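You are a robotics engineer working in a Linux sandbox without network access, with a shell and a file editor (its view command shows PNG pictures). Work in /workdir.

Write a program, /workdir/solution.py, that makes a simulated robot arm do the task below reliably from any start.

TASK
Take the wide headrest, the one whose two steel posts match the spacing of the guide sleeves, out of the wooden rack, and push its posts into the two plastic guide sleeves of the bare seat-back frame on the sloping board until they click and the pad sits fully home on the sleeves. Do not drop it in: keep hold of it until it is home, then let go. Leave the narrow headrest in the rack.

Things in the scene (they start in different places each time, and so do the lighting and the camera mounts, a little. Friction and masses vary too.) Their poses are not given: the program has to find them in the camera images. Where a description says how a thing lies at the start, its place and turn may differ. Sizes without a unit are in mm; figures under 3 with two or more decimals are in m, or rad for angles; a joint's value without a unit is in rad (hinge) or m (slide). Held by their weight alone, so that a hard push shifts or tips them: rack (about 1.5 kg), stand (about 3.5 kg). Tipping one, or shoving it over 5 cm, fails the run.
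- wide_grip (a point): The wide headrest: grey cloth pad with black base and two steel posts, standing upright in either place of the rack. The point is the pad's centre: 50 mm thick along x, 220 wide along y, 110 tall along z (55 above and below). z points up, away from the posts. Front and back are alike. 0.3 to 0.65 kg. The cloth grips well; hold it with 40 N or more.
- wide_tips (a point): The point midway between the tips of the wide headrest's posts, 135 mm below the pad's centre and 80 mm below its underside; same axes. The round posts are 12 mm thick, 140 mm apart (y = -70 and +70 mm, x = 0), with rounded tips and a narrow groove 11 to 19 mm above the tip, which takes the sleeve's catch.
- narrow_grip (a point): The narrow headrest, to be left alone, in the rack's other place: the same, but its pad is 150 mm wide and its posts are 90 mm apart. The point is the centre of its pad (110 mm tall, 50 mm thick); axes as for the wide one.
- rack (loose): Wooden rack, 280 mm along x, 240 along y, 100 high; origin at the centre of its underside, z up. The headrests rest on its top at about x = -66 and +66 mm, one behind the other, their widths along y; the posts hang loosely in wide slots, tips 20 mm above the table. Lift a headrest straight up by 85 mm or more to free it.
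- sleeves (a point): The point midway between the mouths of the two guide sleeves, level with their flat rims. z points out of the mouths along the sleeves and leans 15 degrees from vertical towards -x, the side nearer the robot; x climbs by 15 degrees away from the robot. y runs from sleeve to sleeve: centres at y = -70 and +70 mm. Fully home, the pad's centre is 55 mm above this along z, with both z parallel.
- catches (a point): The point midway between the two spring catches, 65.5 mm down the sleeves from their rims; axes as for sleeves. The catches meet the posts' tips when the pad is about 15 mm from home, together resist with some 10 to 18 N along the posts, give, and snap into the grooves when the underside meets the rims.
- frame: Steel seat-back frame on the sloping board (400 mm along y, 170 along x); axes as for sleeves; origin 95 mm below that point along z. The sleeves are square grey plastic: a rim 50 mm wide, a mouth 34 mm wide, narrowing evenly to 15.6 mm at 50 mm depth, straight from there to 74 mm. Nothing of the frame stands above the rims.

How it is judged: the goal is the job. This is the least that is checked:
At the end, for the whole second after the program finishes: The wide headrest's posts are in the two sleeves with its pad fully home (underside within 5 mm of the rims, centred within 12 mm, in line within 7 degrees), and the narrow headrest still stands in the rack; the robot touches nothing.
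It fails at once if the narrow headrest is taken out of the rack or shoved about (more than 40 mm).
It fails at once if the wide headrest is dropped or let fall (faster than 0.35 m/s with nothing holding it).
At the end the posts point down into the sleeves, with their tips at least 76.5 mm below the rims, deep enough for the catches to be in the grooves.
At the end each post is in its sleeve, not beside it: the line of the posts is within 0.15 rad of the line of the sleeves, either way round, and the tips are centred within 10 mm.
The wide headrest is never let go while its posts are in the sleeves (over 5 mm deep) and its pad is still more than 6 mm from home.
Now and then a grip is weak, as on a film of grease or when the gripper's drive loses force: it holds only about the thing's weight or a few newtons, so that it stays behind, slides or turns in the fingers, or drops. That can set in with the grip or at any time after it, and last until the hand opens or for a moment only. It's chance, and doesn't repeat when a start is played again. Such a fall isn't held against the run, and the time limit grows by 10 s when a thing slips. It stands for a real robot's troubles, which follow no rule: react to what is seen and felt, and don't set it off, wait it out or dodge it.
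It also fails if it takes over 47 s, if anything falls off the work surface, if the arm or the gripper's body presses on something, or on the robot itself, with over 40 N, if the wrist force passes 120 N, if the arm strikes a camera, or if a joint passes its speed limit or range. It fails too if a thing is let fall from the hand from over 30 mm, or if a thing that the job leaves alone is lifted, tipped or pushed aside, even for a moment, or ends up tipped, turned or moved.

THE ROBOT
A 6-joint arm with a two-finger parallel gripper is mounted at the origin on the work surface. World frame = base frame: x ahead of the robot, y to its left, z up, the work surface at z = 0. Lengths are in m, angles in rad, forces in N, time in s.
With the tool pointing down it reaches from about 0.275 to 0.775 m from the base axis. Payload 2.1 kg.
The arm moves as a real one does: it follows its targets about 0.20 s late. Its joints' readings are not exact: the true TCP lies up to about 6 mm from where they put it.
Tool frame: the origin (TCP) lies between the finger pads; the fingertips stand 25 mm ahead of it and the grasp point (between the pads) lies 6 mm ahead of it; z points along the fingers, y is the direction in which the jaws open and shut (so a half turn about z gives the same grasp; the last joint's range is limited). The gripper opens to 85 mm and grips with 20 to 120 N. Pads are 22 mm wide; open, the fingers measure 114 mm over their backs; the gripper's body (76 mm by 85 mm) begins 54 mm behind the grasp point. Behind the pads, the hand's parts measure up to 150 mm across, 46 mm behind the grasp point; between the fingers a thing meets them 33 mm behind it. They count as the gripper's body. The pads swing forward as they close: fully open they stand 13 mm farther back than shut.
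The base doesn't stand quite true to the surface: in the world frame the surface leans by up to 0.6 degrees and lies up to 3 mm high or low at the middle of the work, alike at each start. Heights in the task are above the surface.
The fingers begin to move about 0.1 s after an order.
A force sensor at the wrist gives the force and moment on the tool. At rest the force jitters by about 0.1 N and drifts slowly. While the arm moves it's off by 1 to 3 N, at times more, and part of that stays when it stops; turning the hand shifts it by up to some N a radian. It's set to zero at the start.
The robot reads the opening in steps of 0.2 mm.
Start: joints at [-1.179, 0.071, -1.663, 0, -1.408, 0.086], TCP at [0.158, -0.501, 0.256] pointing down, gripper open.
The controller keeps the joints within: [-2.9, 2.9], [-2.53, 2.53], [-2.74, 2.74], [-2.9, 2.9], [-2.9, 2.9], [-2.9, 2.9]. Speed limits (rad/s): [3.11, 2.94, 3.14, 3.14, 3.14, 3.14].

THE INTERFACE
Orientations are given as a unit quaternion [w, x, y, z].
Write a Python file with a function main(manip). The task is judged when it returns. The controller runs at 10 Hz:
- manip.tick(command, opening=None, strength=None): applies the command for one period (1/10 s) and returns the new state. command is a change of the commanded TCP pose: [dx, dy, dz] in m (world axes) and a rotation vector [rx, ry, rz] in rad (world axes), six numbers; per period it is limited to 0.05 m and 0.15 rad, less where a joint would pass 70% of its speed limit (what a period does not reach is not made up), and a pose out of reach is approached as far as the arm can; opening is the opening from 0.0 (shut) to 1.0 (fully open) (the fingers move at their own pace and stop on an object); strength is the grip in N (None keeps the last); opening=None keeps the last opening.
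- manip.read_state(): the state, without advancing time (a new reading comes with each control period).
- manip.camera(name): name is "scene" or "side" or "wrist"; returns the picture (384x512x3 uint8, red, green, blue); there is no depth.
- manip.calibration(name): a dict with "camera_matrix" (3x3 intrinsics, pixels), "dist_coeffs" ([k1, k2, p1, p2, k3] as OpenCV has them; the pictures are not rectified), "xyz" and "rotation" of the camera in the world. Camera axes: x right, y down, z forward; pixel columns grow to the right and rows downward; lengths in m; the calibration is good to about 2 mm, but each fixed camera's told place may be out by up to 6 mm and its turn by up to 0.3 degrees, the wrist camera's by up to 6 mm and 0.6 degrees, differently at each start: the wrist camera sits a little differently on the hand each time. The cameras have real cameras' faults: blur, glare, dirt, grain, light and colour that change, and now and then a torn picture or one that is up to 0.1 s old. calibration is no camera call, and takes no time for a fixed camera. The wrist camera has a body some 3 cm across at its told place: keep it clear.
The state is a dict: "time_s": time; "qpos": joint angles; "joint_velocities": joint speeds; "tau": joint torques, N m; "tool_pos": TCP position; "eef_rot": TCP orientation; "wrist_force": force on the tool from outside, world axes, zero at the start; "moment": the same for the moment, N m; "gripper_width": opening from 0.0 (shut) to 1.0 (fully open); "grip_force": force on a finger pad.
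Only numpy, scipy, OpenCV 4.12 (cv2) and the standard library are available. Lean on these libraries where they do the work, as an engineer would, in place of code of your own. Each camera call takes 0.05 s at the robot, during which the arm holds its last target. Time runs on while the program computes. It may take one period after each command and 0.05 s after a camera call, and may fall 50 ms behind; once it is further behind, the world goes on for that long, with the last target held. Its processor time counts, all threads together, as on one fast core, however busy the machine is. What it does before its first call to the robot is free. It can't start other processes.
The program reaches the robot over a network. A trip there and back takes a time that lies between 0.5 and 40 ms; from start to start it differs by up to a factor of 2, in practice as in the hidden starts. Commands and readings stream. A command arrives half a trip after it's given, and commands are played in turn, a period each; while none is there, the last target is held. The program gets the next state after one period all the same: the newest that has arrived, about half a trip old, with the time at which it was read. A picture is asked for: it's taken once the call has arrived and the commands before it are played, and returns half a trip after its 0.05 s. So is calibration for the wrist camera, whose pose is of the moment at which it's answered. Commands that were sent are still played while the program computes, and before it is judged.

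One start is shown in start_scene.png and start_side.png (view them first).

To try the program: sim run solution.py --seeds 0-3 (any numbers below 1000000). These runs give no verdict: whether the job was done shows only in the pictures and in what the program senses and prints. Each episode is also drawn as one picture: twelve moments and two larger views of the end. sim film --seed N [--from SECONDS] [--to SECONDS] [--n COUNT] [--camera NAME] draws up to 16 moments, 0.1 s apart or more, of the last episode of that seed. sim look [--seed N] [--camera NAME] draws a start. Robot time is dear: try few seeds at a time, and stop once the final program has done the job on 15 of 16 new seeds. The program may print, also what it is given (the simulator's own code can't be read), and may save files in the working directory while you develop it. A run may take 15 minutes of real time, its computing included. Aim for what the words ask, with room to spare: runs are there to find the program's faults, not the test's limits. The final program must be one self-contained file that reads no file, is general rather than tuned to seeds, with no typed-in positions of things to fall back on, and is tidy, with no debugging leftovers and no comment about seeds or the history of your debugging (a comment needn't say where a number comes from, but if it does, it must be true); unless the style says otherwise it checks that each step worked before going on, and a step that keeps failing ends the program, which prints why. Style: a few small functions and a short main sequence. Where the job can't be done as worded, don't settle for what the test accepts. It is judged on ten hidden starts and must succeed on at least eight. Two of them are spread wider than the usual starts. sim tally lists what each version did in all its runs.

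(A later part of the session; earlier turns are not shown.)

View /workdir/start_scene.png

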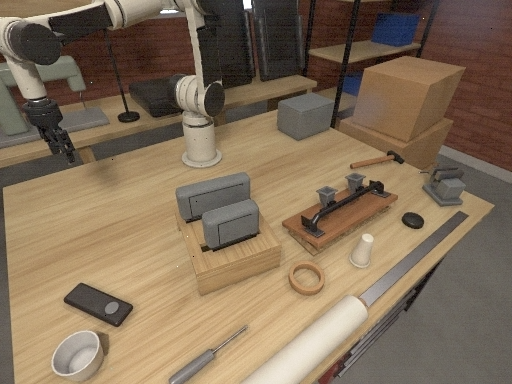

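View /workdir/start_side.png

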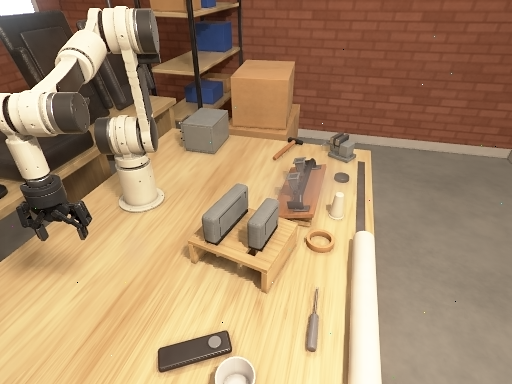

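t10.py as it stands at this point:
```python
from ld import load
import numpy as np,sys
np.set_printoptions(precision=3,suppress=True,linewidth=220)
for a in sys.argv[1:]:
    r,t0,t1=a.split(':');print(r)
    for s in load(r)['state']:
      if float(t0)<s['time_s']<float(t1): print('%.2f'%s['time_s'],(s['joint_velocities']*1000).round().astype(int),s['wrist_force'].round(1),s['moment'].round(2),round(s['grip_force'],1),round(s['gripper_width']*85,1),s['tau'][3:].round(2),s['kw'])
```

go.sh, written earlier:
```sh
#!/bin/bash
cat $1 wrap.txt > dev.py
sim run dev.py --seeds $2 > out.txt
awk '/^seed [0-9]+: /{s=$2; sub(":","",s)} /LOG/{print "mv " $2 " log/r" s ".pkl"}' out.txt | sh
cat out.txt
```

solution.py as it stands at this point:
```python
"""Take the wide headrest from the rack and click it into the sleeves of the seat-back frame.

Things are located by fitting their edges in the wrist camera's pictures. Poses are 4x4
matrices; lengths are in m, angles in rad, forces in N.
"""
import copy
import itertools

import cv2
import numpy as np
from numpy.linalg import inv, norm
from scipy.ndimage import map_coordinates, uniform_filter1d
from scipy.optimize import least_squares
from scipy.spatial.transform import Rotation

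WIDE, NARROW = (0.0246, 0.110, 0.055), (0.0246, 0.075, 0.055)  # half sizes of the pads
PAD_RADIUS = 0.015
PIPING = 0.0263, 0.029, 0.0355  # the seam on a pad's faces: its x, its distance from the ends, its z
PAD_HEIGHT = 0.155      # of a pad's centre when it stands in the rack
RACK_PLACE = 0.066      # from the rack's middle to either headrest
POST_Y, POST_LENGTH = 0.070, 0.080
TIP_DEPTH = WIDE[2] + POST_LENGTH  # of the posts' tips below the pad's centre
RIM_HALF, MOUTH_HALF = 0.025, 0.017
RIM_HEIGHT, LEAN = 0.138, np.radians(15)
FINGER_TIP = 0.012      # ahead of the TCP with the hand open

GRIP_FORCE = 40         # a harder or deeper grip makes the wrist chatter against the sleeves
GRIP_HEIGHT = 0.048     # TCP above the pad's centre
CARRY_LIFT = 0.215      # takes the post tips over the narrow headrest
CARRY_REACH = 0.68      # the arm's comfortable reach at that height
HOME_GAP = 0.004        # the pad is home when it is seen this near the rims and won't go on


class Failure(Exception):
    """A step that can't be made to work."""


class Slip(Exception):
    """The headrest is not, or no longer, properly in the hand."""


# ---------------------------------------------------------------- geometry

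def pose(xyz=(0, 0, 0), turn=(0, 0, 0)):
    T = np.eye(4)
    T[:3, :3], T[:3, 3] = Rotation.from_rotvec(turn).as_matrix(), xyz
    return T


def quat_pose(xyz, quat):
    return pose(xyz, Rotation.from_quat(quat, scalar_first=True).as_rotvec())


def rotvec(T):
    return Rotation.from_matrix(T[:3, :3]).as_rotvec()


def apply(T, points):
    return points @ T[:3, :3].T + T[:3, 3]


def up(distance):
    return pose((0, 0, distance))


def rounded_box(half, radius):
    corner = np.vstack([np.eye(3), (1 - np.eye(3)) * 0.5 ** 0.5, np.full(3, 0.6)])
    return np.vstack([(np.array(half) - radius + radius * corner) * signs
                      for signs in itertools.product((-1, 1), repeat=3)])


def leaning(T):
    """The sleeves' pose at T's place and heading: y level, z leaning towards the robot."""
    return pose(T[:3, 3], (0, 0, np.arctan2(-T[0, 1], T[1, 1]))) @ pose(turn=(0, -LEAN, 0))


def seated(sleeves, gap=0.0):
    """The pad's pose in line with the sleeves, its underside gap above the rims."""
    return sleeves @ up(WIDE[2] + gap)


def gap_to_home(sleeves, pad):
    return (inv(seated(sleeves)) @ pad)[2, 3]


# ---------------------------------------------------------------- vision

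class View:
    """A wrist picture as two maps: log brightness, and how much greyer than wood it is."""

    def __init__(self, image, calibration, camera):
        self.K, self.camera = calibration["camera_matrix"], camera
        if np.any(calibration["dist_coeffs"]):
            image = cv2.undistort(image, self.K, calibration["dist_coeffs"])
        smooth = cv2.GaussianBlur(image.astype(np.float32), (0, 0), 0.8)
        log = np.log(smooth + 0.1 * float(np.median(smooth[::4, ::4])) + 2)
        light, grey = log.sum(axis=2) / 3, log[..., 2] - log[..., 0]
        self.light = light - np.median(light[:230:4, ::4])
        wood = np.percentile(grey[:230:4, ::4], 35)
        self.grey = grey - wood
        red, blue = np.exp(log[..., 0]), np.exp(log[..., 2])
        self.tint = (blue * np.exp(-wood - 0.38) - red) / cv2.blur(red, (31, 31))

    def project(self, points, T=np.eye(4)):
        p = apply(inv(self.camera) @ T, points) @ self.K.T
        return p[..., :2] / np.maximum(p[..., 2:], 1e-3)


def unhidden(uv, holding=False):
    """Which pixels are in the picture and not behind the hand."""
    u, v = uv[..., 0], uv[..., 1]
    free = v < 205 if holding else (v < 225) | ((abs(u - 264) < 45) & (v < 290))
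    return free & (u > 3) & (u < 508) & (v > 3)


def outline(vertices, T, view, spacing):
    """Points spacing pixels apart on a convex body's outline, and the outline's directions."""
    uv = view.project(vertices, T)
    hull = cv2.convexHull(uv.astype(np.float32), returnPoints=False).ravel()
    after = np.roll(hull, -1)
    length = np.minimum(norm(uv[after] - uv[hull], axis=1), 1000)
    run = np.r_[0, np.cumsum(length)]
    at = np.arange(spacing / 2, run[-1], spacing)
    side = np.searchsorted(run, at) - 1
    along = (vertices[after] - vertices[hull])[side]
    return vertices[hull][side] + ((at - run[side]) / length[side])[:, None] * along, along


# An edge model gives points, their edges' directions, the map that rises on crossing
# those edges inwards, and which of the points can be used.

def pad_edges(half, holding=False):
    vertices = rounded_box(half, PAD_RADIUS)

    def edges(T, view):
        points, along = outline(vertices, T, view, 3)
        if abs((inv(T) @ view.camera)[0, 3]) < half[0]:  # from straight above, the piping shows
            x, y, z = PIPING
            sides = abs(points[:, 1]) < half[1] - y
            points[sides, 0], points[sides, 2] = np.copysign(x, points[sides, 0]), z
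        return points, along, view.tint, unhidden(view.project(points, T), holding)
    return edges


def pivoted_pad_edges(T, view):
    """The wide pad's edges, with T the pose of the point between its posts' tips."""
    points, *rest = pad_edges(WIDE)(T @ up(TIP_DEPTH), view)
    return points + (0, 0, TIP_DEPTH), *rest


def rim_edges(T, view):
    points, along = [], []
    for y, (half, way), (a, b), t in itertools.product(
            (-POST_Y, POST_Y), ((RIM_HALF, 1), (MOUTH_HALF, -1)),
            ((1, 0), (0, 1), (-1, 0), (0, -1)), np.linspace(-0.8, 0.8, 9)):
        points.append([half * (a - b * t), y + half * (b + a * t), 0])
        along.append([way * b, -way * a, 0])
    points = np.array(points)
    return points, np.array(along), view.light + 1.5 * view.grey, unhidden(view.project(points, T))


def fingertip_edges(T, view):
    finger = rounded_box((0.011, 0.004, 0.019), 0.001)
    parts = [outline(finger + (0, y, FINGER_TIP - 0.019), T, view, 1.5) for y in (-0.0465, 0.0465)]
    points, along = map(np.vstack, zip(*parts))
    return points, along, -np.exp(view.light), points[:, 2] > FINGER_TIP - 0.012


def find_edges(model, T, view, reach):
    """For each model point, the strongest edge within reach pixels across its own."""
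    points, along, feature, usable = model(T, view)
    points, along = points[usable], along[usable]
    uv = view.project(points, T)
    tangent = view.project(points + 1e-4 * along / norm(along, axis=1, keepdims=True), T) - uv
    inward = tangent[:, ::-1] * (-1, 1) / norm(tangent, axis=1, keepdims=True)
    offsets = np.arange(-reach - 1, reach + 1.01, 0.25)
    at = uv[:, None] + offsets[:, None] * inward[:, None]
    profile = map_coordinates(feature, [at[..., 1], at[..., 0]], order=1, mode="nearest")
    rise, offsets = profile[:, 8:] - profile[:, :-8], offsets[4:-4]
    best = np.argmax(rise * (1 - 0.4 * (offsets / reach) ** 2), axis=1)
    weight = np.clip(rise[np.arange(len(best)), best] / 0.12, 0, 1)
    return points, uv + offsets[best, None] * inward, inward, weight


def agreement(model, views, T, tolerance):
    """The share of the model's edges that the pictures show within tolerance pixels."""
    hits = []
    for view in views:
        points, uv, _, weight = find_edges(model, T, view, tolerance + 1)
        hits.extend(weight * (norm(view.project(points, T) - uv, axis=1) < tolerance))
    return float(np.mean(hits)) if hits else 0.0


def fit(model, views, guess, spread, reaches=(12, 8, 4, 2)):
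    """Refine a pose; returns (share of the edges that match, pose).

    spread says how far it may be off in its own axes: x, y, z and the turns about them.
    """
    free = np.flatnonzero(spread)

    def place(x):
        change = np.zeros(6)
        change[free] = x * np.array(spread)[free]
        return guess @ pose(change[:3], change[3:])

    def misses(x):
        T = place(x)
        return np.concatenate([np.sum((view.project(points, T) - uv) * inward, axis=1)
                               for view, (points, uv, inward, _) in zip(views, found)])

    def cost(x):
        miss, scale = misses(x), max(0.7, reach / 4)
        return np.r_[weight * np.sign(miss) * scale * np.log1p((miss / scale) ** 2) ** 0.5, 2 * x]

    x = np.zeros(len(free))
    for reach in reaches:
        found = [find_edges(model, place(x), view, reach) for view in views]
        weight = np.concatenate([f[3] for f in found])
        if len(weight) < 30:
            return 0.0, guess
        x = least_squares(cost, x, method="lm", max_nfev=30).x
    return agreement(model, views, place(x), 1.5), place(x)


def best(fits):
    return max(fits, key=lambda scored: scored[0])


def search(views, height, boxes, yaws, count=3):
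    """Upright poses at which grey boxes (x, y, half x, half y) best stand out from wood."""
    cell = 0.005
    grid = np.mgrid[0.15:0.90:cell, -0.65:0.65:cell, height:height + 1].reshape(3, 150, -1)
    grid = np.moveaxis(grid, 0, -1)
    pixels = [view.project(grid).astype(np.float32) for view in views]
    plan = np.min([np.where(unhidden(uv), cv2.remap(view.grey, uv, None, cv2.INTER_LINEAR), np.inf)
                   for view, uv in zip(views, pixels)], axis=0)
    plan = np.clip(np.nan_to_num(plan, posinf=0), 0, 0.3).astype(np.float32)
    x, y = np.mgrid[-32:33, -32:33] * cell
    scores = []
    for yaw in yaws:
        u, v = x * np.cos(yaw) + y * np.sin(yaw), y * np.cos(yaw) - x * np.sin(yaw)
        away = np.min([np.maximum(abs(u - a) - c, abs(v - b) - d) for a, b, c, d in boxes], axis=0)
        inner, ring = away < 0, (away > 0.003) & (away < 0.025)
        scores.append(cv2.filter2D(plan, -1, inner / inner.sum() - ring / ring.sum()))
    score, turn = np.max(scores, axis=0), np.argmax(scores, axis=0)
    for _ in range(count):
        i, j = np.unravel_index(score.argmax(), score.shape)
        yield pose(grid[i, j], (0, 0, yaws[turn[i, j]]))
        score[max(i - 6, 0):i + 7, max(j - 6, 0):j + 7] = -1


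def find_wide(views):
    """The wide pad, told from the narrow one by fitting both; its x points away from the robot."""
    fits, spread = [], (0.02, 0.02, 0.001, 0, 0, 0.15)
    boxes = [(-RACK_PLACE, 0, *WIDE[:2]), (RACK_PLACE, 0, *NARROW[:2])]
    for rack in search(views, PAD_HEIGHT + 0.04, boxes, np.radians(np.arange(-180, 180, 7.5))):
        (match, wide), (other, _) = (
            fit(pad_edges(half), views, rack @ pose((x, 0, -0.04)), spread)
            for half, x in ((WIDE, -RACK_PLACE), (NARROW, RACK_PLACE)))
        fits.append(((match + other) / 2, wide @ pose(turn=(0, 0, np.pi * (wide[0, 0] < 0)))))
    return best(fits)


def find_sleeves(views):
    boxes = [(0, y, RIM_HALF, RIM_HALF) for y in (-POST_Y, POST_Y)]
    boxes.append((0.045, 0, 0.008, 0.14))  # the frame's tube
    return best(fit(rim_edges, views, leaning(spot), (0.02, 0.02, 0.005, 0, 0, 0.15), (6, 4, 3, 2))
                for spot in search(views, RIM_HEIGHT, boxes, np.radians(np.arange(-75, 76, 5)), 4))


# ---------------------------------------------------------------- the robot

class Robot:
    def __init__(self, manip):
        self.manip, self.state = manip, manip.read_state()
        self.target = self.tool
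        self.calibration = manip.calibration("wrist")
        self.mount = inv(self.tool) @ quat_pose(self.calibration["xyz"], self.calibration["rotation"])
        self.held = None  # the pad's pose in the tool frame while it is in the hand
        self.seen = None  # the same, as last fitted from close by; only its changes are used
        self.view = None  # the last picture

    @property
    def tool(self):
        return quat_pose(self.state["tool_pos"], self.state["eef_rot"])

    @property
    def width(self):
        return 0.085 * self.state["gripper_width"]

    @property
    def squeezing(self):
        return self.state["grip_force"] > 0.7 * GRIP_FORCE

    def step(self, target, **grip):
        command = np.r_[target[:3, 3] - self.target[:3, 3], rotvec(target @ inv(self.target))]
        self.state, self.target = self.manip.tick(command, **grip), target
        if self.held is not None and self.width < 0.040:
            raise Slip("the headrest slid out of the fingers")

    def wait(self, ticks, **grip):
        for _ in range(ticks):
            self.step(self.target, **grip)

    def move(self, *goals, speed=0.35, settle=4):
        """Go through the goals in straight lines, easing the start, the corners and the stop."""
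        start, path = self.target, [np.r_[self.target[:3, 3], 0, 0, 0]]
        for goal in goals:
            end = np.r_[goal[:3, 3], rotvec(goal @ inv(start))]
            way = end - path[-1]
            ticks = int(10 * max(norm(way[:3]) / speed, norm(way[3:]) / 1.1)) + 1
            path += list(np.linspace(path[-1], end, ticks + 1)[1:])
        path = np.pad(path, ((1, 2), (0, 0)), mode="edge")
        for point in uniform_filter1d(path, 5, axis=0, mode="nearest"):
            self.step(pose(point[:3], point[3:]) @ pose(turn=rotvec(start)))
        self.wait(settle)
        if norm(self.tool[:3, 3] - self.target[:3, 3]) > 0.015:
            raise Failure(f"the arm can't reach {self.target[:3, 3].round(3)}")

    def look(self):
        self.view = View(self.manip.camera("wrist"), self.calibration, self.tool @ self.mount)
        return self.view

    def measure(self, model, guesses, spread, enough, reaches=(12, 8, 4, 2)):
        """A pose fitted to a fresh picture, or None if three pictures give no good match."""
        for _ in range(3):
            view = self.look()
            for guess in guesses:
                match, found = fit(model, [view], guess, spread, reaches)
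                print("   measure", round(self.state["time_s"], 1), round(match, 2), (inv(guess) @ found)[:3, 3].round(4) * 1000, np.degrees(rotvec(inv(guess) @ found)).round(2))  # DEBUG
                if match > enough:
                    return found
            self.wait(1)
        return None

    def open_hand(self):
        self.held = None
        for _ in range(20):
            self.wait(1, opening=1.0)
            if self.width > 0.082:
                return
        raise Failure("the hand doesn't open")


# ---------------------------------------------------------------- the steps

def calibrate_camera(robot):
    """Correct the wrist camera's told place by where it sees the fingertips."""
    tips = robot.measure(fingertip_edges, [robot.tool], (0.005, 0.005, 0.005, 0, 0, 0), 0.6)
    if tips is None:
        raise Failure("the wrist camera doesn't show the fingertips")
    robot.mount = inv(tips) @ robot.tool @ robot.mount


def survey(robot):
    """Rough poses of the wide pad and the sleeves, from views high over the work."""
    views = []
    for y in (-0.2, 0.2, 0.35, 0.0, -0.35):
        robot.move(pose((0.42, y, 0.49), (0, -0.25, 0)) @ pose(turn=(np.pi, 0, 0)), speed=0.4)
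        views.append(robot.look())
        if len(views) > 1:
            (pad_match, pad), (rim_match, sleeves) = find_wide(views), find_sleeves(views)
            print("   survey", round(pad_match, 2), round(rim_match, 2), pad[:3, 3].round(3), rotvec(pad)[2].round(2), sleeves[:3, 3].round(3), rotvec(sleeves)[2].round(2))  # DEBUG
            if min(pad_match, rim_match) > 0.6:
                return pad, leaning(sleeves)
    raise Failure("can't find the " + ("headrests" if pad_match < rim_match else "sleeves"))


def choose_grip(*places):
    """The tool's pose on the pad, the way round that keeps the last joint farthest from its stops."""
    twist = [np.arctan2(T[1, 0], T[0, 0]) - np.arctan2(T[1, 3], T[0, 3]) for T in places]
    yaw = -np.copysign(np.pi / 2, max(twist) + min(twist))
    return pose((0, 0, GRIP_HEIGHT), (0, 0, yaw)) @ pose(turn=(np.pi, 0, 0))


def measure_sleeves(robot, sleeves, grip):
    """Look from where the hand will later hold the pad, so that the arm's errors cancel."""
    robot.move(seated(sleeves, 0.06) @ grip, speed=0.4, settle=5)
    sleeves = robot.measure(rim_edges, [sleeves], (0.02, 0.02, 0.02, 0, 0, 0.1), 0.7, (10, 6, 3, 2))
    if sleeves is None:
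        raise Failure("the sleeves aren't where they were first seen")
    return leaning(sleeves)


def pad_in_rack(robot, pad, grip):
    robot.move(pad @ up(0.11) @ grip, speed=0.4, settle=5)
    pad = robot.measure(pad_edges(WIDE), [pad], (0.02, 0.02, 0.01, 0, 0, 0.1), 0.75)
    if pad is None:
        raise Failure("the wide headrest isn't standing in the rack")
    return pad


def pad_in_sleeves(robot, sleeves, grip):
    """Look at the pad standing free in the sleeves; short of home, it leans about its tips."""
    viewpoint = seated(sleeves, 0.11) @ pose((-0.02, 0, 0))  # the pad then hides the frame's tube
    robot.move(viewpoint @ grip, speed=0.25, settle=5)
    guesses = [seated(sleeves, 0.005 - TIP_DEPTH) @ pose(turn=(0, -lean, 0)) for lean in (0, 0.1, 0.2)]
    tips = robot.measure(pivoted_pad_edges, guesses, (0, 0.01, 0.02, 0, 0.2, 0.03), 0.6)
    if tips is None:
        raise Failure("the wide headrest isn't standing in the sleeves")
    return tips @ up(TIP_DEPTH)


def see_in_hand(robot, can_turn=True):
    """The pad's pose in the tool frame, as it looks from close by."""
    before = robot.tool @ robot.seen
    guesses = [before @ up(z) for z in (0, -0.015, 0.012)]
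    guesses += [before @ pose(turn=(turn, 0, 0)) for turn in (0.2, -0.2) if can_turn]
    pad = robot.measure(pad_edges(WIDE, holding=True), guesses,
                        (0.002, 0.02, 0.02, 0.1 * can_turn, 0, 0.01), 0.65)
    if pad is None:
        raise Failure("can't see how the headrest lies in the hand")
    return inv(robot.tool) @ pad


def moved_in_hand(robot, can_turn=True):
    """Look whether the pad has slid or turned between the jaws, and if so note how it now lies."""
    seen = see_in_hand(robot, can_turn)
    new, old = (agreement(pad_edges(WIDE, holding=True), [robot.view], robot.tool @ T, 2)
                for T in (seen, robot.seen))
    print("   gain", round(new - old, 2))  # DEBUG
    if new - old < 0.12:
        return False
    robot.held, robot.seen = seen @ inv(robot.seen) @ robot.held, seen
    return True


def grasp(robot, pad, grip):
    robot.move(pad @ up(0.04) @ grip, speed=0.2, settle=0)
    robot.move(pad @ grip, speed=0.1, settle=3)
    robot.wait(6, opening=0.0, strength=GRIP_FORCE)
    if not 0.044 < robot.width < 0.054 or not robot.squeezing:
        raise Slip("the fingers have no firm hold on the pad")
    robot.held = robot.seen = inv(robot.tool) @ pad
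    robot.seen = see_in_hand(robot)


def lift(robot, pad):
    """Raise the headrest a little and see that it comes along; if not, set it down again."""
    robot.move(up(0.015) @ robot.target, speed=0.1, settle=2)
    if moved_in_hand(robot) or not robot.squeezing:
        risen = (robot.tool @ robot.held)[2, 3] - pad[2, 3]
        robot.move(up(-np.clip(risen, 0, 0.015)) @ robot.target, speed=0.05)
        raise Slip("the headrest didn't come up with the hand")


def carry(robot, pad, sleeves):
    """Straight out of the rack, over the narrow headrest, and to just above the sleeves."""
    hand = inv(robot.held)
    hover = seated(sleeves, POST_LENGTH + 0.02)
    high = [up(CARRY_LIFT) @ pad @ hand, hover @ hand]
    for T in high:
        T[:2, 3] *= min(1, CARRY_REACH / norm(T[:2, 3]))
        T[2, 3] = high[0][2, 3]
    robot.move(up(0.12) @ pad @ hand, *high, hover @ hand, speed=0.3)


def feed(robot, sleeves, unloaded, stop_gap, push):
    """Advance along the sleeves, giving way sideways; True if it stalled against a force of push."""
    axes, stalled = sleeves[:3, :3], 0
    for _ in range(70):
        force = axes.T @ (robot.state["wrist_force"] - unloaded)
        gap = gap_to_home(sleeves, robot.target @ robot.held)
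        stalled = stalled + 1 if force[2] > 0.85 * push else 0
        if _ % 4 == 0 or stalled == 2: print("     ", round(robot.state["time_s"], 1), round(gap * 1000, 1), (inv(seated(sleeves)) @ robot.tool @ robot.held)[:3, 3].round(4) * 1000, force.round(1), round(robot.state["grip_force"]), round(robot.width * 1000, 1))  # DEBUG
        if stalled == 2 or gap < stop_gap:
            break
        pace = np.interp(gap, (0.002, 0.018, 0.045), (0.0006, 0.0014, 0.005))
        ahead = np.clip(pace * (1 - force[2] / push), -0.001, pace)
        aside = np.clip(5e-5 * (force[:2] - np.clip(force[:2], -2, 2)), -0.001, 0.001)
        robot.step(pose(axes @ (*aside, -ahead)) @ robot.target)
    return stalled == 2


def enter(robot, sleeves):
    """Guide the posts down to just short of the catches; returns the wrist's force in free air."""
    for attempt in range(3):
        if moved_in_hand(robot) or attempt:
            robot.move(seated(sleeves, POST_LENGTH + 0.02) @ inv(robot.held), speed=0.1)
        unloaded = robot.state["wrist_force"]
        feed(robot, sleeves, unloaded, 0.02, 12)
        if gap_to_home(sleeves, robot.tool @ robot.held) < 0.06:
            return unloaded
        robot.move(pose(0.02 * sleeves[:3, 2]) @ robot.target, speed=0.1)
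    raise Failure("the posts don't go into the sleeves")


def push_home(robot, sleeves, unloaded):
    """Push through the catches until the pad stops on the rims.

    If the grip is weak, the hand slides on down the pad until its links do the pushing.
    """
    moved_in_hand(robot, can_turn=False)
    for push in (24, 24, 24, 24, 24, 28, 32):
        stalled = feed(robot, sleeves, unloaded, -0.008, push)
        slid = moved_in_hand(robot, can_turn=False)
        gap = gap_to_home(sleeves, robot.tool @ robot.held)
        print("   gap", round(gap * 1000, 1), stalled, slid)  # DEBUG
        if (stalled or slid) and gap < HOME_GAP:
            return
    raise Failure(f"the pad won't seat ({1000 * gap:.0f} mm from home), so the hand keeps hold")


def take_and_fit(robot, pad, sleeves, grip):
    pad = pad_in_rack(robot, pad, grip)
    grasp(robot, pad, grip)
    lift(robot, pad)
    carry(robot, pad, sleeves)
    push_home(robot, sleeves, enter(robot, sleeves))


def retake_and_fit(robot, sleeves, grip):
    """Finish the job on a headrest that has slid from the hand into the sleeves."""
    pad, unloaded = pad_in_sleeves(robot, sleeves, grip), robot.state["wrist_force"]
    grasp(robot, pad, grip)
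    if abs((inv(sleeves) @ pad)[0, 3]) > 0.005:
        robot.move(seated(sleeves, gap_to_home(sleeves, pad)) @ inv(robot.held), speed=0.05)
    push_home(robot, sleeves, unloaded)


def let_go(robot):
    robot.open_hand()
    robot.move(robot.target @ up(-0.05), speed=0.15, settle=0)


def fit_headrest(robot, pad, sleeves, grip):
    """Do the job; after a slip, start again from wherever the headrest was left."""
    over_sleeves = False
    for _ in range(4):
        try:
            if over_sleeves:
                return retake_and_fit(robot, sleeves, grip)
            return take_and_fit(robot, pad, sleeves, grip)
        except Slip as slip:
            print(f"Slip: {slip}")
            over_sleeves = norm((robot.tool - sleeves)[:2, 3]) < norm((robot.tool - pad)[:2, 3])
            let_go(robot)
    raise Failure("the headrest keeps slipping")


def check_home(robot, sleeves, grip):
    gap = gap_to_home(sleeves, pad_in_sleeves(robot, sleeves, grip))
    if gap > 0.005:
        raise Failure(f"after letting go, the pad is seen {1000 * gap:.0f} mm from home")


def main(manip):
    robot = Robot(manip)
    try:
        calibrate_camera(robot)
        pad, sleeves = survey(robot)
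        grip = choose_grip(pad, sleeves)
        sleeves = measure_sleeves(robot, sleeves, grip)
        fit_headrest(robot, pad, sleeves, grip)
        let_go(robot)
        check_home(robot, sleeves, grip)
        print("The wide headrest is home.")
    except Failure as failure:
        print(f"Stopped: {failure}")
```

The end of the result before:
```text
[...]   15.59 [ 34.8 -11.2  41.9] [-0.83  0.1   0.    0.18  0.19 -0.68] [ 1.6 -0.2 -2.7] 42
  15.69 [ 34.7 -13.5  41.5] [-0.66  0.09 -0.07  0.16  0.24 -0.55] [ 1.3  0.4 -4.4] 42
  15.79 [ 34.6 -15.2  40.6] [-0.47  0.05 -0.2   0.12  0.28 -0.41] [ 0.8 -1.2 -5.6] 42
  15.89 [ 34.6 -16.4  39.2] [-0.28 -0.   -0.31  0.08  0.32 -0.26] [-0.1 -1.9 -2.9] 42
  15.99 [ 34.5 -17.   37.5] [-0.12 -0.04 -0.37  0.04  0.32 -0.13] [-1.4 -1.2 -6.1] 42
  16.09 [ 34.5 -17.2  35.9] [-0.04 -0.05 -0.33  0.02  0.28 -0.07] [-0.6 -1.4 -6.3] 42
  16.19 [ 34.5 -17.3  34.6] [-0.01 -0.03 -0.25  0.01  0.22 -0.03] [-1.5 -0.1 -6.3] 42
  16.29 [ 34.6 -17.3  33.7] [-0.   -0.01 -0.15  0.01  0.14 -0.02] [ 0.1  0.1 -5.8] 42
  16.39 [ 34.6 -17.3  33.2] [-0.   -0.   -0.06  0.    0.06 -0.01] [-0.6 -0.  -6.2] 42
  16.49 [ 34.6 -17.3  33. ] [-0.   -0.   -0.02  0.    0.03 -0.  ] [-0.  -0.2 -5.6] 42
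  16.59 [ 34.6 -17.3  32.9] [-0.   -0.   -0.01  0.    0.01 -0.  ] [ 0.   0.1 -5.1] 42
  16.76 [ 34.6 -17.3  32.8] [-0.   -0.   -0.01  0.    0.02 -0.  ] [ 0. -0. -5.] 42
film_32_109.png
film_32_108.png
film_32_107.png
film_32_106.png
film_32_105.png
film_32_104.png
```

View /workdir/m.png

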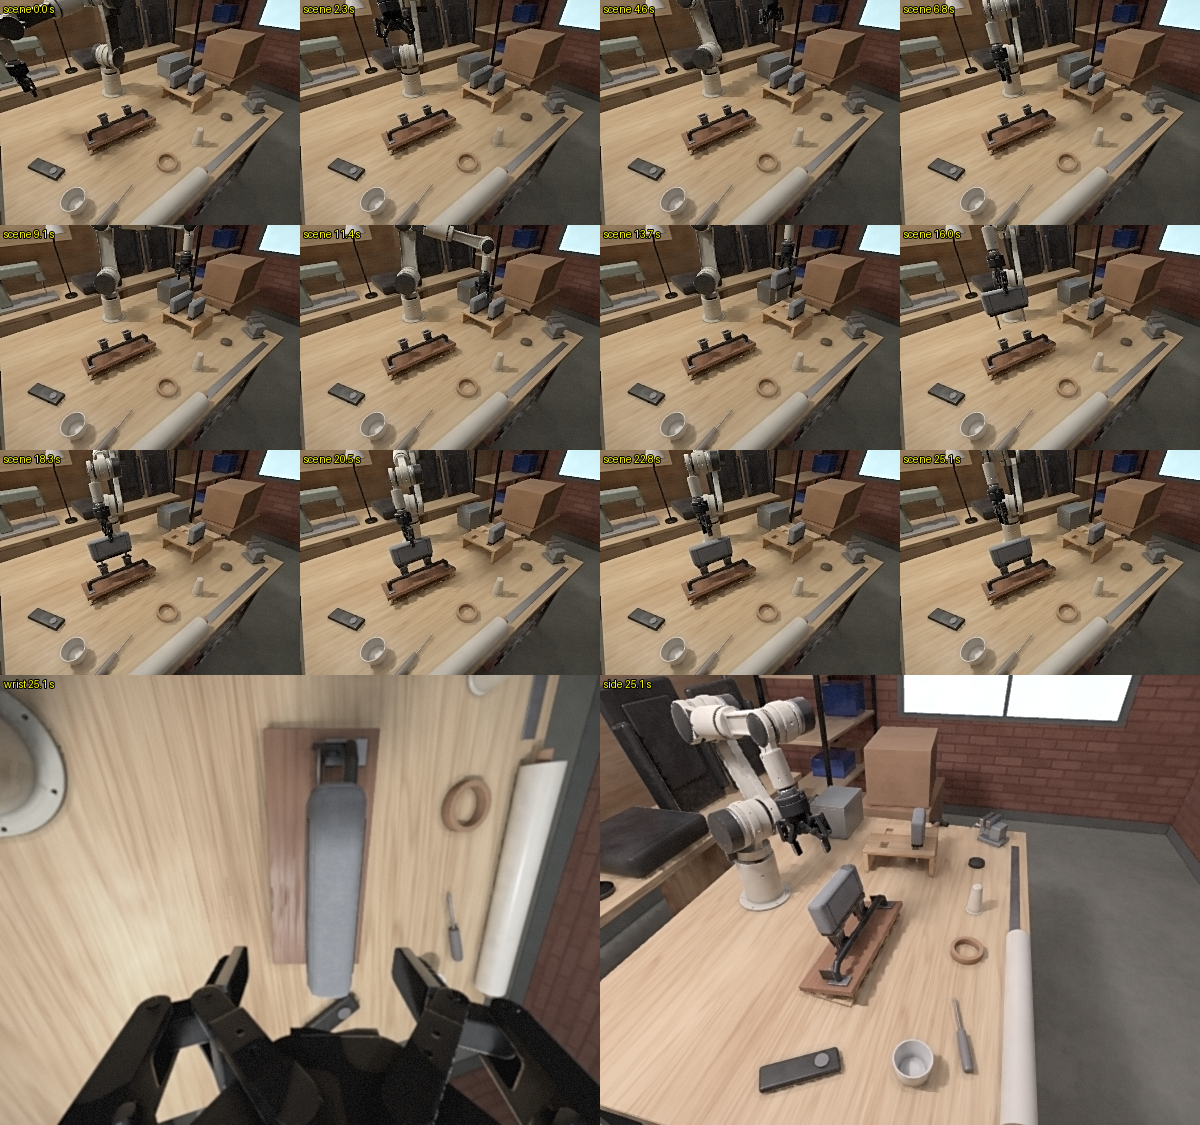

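```bash
cd /workdir; python3 - <<'E'
s=open('solution.py').read()
a=s.index("    def move(self");b=s.index("    def look(self")
s=s[:a]+'''    def sweep(self, goals, speed):
        """Go through the goals in straight lines, easing the start, the corners and the stop."""
        start, path = self.target, [np.r_[self.target[:3, 3], 0, 0, 0]]
        for goal in goals:
            end = np.r_[goal[:3, 3], rotvec(goal @ inv(start))]
            way = end - path[-1]
            ticks = int(10 * max(norm(way[:3]) / speed, norm(way[3:]) / 0.8)) + 1
            path += list(np.linspace(path[-1], end, ticks + 1)[1:])
        path = np.pad(path, ((1, 2), (0, 0)), mode="edge")
        for point in uniform_filter1d(path, 5, axis=0, mode="nearest"):
            self.step(pose(point[:3], point[3:]) @ pose(turn=rotvec(start)))
            if norm(self.state["wrist_force"]) > 40:
                raise Failure("the hand ran into something")

    def move(self, *goals, speed, settle=4):
        """Sweep and come to rest at the last goal, making up what the controller cut short."""
        for _ in range(2):
            self.sweep(goals, speed)
            self.wait(settle)
            error = inv(self.target) @ self.tool
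            if norm(error[:3, 3]) < 0.005 and norm(rotvec(error)) < 0.02:
                return
            print("   resync", error[:3, 3], rotvec(error))  # DEBUG
            self.target, goals = self.tool, goals[-1:]
        raise Failure(f"the arm can't reach {goals[0][:3, 3].round(3)}")

'''+s[b:]
a=s.index("    def measure(self");b=s.index("    def open_hand")
s=s[:a]+'''    def measure(self, model, guesses, spread, enough, reaches=(12, 8, 4, 2)):
        """A pose fitted to a fresh picture, or None if three pictures give no good match."""
        for _ in range(3):
            view, fits = self.look(), []
            for guess in guesses:
                fits.append(fit(model, [view], guess, spread, reaches))
                if fits[-1][0] > 0.85:
                    break
            match, found = best(fits)
            print("   measure", round(self.state["time_s"], 1), round(match, 2), (inv(guesses[0]) @ found)[:3, 3].round(4) * 1000, np.degrees(rotvec(inv(guesses[0]) @ found)).round(2))  # DEBUG
            if match > enough:
                return found
            self.wait(1)
        return None

'''+s[b:]
s=s.replace("robot.move(pad @ up(0.04) @ grip, speed=0.2, settle=0)","robot.sweep([pad @ up(0.04) @ grip], speed=0.2)")
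s=s.replace("robot.move(robot.target @ up(-0.05), speed=0.15, settle=0)","robot.sweep([robot.target @ up(-0.05)], speed=0.15)")
s=s.replace('''0, 0.01), 0.65)
    if pad is None:
        raise Failure("can't see how the headrest lies in the hand")
    return inv(robot.tool) @ pad''','''0, 0.01), 0.6)
    if pad is None:
        print("The pad in the hand can't be made out; going by the grip and the wrist's force.")
        return robot.seen
    return inv(robot.tool) @ pad''')
s=s.replace("(0.02, 0.02, 0.01, 0, 0, 0.1), 0.75)","(0.02, 0.02, 0.01, 0, 0, 0.1), 0.8)")
s=s.replace("for y in (-0.2, 0.2, 0.35, 0.0, -0.35):","for y, enough in ((-0.2, None), (0.2, 0.78), (0.38, 0.75), (0.0, 0.7), (-0.38, 0.55)):")
s=s.replace("if len(views) > 1:","if enough:").replace("min(pad_match, rim_match) > 0.6","min(pad_match, rim_match) > enough")
s=s.replace("HOME_GAP = 0.004 ","HOME_GAP = 0.0045")
open('solution.py','w').write(s)
E
cat > emu1.txt <<'E'

# emulated faults: stays behind at first lift; unnoticed turn+slide in the carry; slack at the catches
_n={'lift':0}
_lift=lift
def lift(robot,pad):
    _n['lift']+=1
    if _n['lift']==1: robot.wait(2,opening=0.6)
    _lift(robot,pad)
    E=pose((0,.003,.008),(np.radians(5),0,0))
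    robot.held,robot.seen=robot.held@E,robot.seen@E
_step=Robot.step
def step(self,target,**g):
    if _n.get('arm') and self.state['wrist_force'][2]-_n['f0']>3: g=dict(opening=.592,strength=20);_n['arm']=0;print('gap: slack now')
    _step(self,target,**g)
Robot.step=step
_push=push_home
def push_home(robot,sleeves,unloaded):
    _n['arm']=1;_n['f0']=unloaded[2];_push(robot,sleeves,unloaded)
E
cat solution.py emu1.txt > x.py; ./go.sh x.py 103
```

```text
seed 103: ran (40.11 s, 0.39 s of it while the program computed)
  peaks (forces smoothed over 0.04 s; joint_speed as a share of its limit): {'wrist_N': 19.88, 'joint_speed': 0.34}
  printed:
    LOG log/e798ee.pkl
       measure 0.0 0.97 [-4.2  3.4 -1.6] [-0.  0.  0.]
       survey 0.95 0.99 [0.398 0.288 0.155] 0.25 [ 0.446 -0.151  0.139] 0.19
       measure 7.7 1.0 [-1.2  0.1 -5.3] [-0.    0.   -0.11]
       measure 9.9 1.0 [ 1.  -0.5 -0.6] [ 0.    0.   -0.17]
       measure 12.4 0.98 [ 0.2 -1.  -0.3] [-1.53  0.    0.06]
       measure 13.5 1.0 [  0.3   0.5 -13.4] [ 0.41 -0.    0.03]
       gain 0.91
    Slip: the headrest didn't come up with the hand
       measure 16.8 1.0 [ 0.8 -0.7 -0.5] [ 0.    0.   -0.18]
       measure 19.4 1.0 [ 0.  -0.3  1.2] [-0.37  0.    0.1 ]
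       measure 20.3 1.0 [-0.1  0.   0. ] [ 0.09 -0.    0.11]
       gain 0.0
       measure 23.8 0.94 [-0.2 -2.3 -5.6] [-3.    0.    0.05]
       gain 0.01
          23.8 100.0 [  0.6  -0.2 101.6] [0. 0. 0.] 42 48.7
          24.2 80.7 [ 0.1 -0.3 90.8] [0.9 0.9 0.7] 42 48.7
          24.6 63.0 [ 0.2  0.3 72.2] [0.4 3.4 1.9] 42 48.7
          25.0 45.7 [ 0.1 -0.4 55.5] [-0.6  0.3  1.1] 42 48.7
          25.4 30.7 [ 0.1  0.2 37.9] [0.1 2.  1.7] 42 48.7
          25.8 21.8 [ 0.2  0.3 26.3] [0.1 3.4 1.2] 42 48.7
       measure 26.0 0.86 [-0.2  0.4 -6.3] [ 0.  -0.   0.1]
       gain 0.55
          26.0 12.3 [-0.   0.6 16.1] [0.2 3.9 1.8] 42 48.7
    gap: slack now
          26.5 9.1 [ 0.   0.2 11.5] [0.4 0.3 3.7] 0 50.4
          26.9 6.1 [-0.1  0.9  8. ] [ 0.4 -0.1  3.5] 0 50.4
          27.3 3.5 [-0.1  1.1  5.2] [ 0.5 -0.4  4. ] 0 50.4
          27.7 1.4 [-0.1  1.2  2.8] [-0.   0.2  2.9] 0 50.4
          28.1 -0.7 [-0.   1.2  0.7] [ 0.6 -0.6  3.3] 0 50.4
          28.5 -2.8 [-0.   1.3 -1.4] [ 1.  -0.4  3.4] 0 50.4
          28.9 -4.8 [-0.   1.3 -3.4] [ 0.6 -0.8  3.6] 0 50.4
          29.3 -6.9 [-0.1  1.2 -5.5] [ 0.5 -0.3  3.7] 0 50.4
       measure 29.6 0.9 [-0.3 10.5 21.2] [ 0.   -0.   -0.04]
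       gain 0.88
       gap 14.1 False True
          29.6 12.7 [-0.4 11.9 14.1] [ 0.5 -0.3  3.3] 0 50.4
          30.1 9.1 [-0.4 11.9 11.2] [ 0.5 -0.6  3.2] 0 50.4
          30.5 6.0 [-0.2 11.8  8.1] [ 0.3 -0.6  6. ] 0 50.4
          30.9 4.0 [ 0.1 11.5  6. ] [ 0.8 -0.6 11.6] 0 50.4
          31.3 2.6 [ 0.4 11.1  4.6] [ 1.5 -2.5 11.5] 0 50.4
          31.7 1.4 [ 0.5 10.7  3.5] [ 1.2 -3.7 13.9] 0 50.4
          32.1 0.4 [ 0.7 10.5  2.5] [ 1.  -4.3 14.9] 0 50.4
          32.5 -0.4 [ 0.9 10.1  1.7] [ 1.  -4.8 16.5] 0 50.4
          32.9 -1.3 [0.9 9.4 0.9] [ 1.2 -5.6 16. ] 0 50.4
          33.3 -2.0 [ 0.8  8.6 -0.1] [ 1.6 -6.2 17.4] 0 50.4
          33.7 -2.7 [ 0.5  7.7 -0.9] [ 2.1 -6.5 18.1] 0 50.4
          34.1 -3.3 [ 0.3  6.7 -1.6] [ 1.9 -6.3 17.6] 0 50.4
          34.5 -3.9 [ 0.4  5.8 -2.2] [ 1.9 -6.8 18. ] 0 50.4
          34.9 -4.6 [ 0.4  4.8 -2.8] [ 1.7 -6.9 17.7] 0 50.4
          35.3 -5.3 [ 0.2  3.9 -3.5] [ 1.3 -7.2 17.2] 0 50.4
          35.7 -6.0 [ 0.2  2.9 -4.2] [ 1.3 -6.5 17.4] 1 50.4
          36.1 -6.5 [ 0.4  2.2 -4.7] [ 1.3 -3.5 20.9] 1 50.4
          36.2 -6.6 [ 0.4  2.1 -4.8] [ 0.8 -2.  23. ] 2 50.4
       measure 36.2 0.85 [-0.6 -2.3  3.7] [0.   0.   0.06]
       gain 0.57
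       gap -1.0 True True
       measure 38.7 0.93 [ 0.  -0.9 -4.8] [-0.    0.03 -1.1 ]
    The wide headrest is home.
seed 103 drawn, picture: /workdir/pics/film_33_103.png
1 run
```

```bash
cd /workdir; cat > emu2.txt <<'E'

_n={'done':0}
_step=Robot.step
def step(self,target,**g):
    if _n.get('arm') and self.state['wrist_force'][2]-_n['f0']>3:
        _n['arm']=0;raise Slip('emulated loss')
    _step(self,target,**g)
Robot.step=step
_push=push_home
def push_home(robot,sleeves,unloaded):
    _n['arm']=not _n['done'];_n['done']=1;_n['f0']=unloaded[2];_push(robot,sleeves,unloaded)
E
cat solution.py emu2.txt > x.py; ./go.sh x.py 100 | tail -n +4
```

```text
    LOG log/4ef072.pkl
       measure 0.0 0.98 [-5.4  0.2 -2.6] [-0. -0. -0.]
       survey 0.91 0.99 [ 0.391 -0.232  0.155] 0.14 [0.527 0.336 0.142] -0.22
       measure 7.5 1.0 [-1.   3.  -5.5] [-0.   -0.   -0.28]
       measure 9.9 0.99 [ 0.6  1.5 -5.4] [0.   0.   0.41]
       measure 12.5 0.99 [ 0.4 -0.6  3.1] [ 1.13 -0.    0.27]
       measure 13.4 0.99 [ 0.2  0.1 -0.3] [0.15 0.   0.14]
       gain -0.0
       measure 17.4 0.89 [ 0.2 -0.   0. ] [-0.3   0.    0.18]
       gain 0.0
          17.4 100.0 [  0.7  -0.2 101.4] [0. 0. 0.] 42 48.7
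          17.8 80.7 [-0.1  0.1 90.4] [0.6 0.6 0.8] 42 48.7
          18.2 61.6 [ 0.2 -0.1 71.8] [-0.1 -0.1 -0.2] 42 48.7
          18.6 41.6 [ 0.2 -0.1 52.2] [-0.2 -0.1  0.8] 42 48.7
          19.0 27.3 [ 0.2 -0.1 34.4] [ 0.  -0.1  0.4] 42 48.7
          19.4 18.8 [ 0.2 -0.1 23.2] [ 0.1 -0.  -0.1] 42 48.7
       measure 19.4 0.95 [ 0.2 -0.1  0.1] [-0.  -0.   0.2]
       gain 0.0
          19.4 18.8 [ 0.2 -0.1 23.2] [ 0.1 -0.  -0.1] 42 48.7
          19.9 13.5 [ 0.2 -0.1 16.5] [ 0.  -0.1  0.3] 42 48.7
    Slip: emulated loss
       measure 22.5 0.66 [  0.  -10.1  -0.3] [ -0.07 -10.26   1.34]
       measure 25.1 0.95 [3.1 1.3 8.7] [ 3.78 -0.   -0.51]
       measure 26.8 0.14 [ 1.6  3.  -5.4] [-0.   -0.   -0.18]
       measure 27.0 0.18 [  0.1   1.4 -45.2] [-0.   -0.   -0.02]
       measure 27.2 0.23 [  0.4  10.  -51.6] [-0.   -0.   -0.04]
    The pad in the hand can't be made out; going by the grip and the wrist's force.
       gain 0.0
          27.4 2.6 [1.1 2.1 4.1] [ 2.  11.2  2.4] 47 48.9
          27.8 0.6 [1.2 2.6 3.7] [0.2 9.5 9.9] 48 48.9
          28.2 -0.8 [1.1 3.6 2.2] [-0.7  6.5 12.7] 48 48.9
          28.6 -2.4 [-0.2  4.3 -0.1] [-0.3  1.5 -3.6] 76 48.9
seed 100 drawn, picture: /workdir/pics/film_34_100.png
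1 run
```

```bash
cd /workdir; head -3 out.txt; sim film --seed 100 --from 20 --to 29 --n 9 --camera wrist; sim film --seed 100 --from 20 --to 29 --n 9 --camera side; python3 t10.py 100:24.3:30
```

```bash
cd /workdir; python3 -c "
import cv2,glob,os,numpy as np
f=sorted(glob.glob('pics/part_*_100.png'),key=os.path.getmtime)[-2:]
cv2.imwrite('m.png',np.vstack([cv2.imread(x) for x in f]))"
```

View /workdir/m.png

```text
seed 100: stopped at 28.77 s: the arm or the gripper's body pressed on something with over 40 N (gripper body on wide_c1) (28.77 s, 0.47 s of it while the program computed)
  peaks (forces smoothed over 0.04 s; joint_speed as a share of its limit): {'wrist_N': 21.11, 'joint_speed': 0.85}
  printed:
picture: /workdir/pics/part_8_100.png
picture: /workdir/pics/part_9_100.png
100
24.35 [-19  31 -13  -7  50   4] [ 0.1 -0.   0.2] [0.05 0.27 0.01] 0.0 85.0 [-2.16  0.67  0.11] {}
24.45 [-7 12 -4 -2 21  1] [ 0.4 -0.   0.1] [0.05 0.28 0.01] 0.0 85.0 [-2.16  0.71  0.13] {}
24.55 [-2  3 -2 -2  8  1] [0.1 0.2 0.2] [0.05 0.27 0.01] 0.0 85.0 [-2.18  0.74  0.14] {}
24.65 [0 1 0 1 3 0] [-0.   0.5  0.1] [0.06 0.27 0.01] 0.0 85.0 [-2.21  0.73  0.1 ] {'opening': 0.0, 'strength': 40}
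24.75 [-1  2  0 -1  1  1] [0.4 0.5 0.3] [0.06 0.28 0.01] 0.0 75.0 [-2.16  0.75  0.09] {'opening': 0.0, 'strength': 40}
24.85 [-1  1 -1 -1 -1  0] [0.1 0.3 0.1] [0.05 0.28 0.  ] 0.0 61.1 [-2.13  0.76  0.09] {'opening': 0.0, 'strength': 40}
24.95 [-6 -3  5  9 -1 -3] [ 5.3 -0.3  8.7] [-0.23 -0.98 -0.3 ] 40.3 49.0 [ 1.21 -0.13 -0.25] {'opening': 0.0, 'strength': 40}
25.05 [ 1  0 -1  0  1 -5] [3.4 1.2 9.7] [-0.03 -0.85 -0.1 ] 40.0 49.0 [ 1.1  -0.12 -0.25] {'opening': 0.0, 'strength': 40}
25.15 [-1  0  2  0 -2 -3] [3.4 1.1 9.6] [-0.04 -0.84 -0.12] 40.0 49.0 [ 1.06 -0.12 -0.22] {'opening': 0.0, 'strength': 40}
25.32 [-1 -1  1  5  0 -8] [3.5 1.1 9.7] [-0.04 -0.89 -0.11] 40.0 49.0 [ 1.24 -0.19 -0.28] {}
25.42 [-20  12  27  43 -12 -32] [ 2.9 -0.5  7.8] [-0.29 -0.79 -0.24] 40.5 49.0 [ 1.15 -0.55 -0.25] {}
25.52 [-42  42  77  93 -43 -96] [-0.6 -1.3  8.5] [-0.45 -0.43 -0.26] 40.6 49.0 [ 0.76  0.   -0.22] {}
25.62 [ -73   70  125  142  -58 -130] [-4.1 -1.3  9.6] [-0.63 -0.06 -0.41] 40.8 49.0 [ 0.31  0.68 -0.27] {}
25.72 [-105  105  181  193  -83 -182] [-4.5 -1.5  7.8] [-0.71  0.19 -0.41] 40.6 49.0 [ 0.14  0.78 -0.22] {}
25.82 [-132  138  229  236 -109 -218] [-4.5 -1.5  5.5] [-0.74  0.39 -0.46] 40.5 49.0 [-0.16  1.07 -0.22] {}
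25.92 [-145  157  256  252 -127 -243] [-3.2 -2.7  5.3] [-0.9   0.57 -0.57] 40.5 49.0 [-0.37  1.31 -0.29] {}
26.02 [-147  168  268  261 -146 -253] [-4.2 -2.9  2.7] [-1.21  1.15 -0.41] 40.5 49.0 [-0.59  2.16 -0.01] {}
26.12 [-145  170  269  255 -151 -241] [-5.6 -5.3  2.1] [-1.47  1.73 -0.39] 40.7 48.9 [-1.07  2.89  0.13] {}
26.22 [-138  156  253  208   31   -4] [ 3.1 -1.3 -3.6] [-0.4  -0.6  -0.15] 55.0 48.9 [-0.85 -0.23 -0.21] {}
26.32 [ -103   119   202   337  -154 -1173] [-7.7 -4.   5.4] [0.31 1.99 0.03] 78.8 48.9 [-1.17  0.65  0.2 ] {}
26.42 [-69  82 148 251 -48 242] [-2.1  1.5 -3.1] [0.76 1.39 0.03] 58.6 48.9 [-2.19  0.01 -0.4 ] {}
26.52 [ -45   66   95   75  -73 -172] [ 1.8  7.9 -3.2] [0.91 1.07 0.13] 58.3 48.9 [-1.97 -0.41 -0.17] {}
26.62 [  13   26   80   27  -50 -657] [ 0.3 27.1  8.3] [5.19 1.18 0.82] 74.9 49.0 [-3.15 -2.41 -0.39] {}
26.72 [-19   7  39  73   9 130] [-2.   8.7  7.8] [2.49 0.17 0.27] 48.8 48.9 [-2.06 -1.92  0.04] {}
26.82 [ -18    1  -22   -3 -146 -438] [4.5 5.6 2.8] [ 0.61  0.4  -0.22] 53.4 48.9 [-2.6  -2.41 -0.01] {}
27.03 [  -2  -11  -11   68  150 -468] [-7.1  2.7  1.9] [1.29 1.13 0.48] 62.4 48.9 [-2.59 -1.5   0.12] {}
27.20 [  -3  -19   -4  282  229 -240] [-3.7  4.7  7.8] [1.72 0.77 0.1 ] 84.4 49.0 [-2.6  -0.08  0.01] {}
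27.41 [   0    0    1    6   -3 -143] [ 3.9 11.1  2.9] [ 1.12 -0.91  0.68] 47.0 48.9 [-1.4  -2.37  0.35] {}
27.51 [ 0  0  0  4 11 11] [ 4.  10.8  2.6] [ 1.12 -0.91  0.7 ] 47.0 48.9 [-1.42 -2.35  0.27] {}
27.61 [-2  4  1 10 23 -9] [ 3.1 11.3  5.1] [ 1.17 -0.85  0.7 ] 47.3 48.9 [-1.47 -2.24  0.42] {}
27.71 [ 0 10  5 12 22  6] [ 1.6 10.7  7.6] [ 1.08 -0.58  0.67] 47.6 48.9 [-1.52 -1.86  0.46] {}
27.81 [-1 11  6 14 23 -8] [-0.1 10.3  9.5] [ 0.96 -0.25  0.64] 47.9 48.9 [-1.61 -1.38  0.43] {}
27.91 [  0  14   5   5  14 -42] [-0.9 10.6  9.2] [0.98 0.04 0.58] 48.0 48.9 [-1.69 -1.18  0.41] {}
28.01 [  2  13   9  -9 -11 -26] [-0.6  9.6  9.7] [0.8  0.1  0.54] 48.0 48.9 [-1.77 -0.98  0.38] {}
28.11 [  3  11   9 -14 -23  30] [-1.7  8.5 10.7] [0.6  0.18 0.52] 48.2 48.9 [-1.83 -0.61  0.46] {}
28.21 [  3  11   7 -11 -19  53] [-2.3  7.7 12.1] [0.41 0.26 0.5 ] 48.3 48.9 [-1.86 -0.31  0.5 ] {}
28.31 [  2   9   7  -6 -11  63] [-3.2  7.5 13.4] [0.29 0.4  0.49] 48.5 48.9 [-1.8  -0.04  0.49] {}
28.41 [ -10   21  -22  -57 -204  538] [-5.  -1.3 -4.9] [-0.05  1.72  0.31] 63.5 48.9 [-3.26  0.76  0.05] {}
28.51 [ -17   34  -18  -80 -132  375] [-3.7  3.4  4.9] [0.47 1.57 0.07] 57.6 48.9 [-3.36 -0.35  0.16] {}
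28.61 [-13  13 -21 162 121 826] [ 1.1  1.8 -3.6] [0.67 0.56 0.37] 75.8 48.9 [-3.01  0.6   0.12] {}
28.71 [  17   -8   36   75  124 -817] [-2.9 23.8 15.6] [3.67 0.25 0.61] 80.1 49.0 [-3.29 -1.03 -0.08] {}
```

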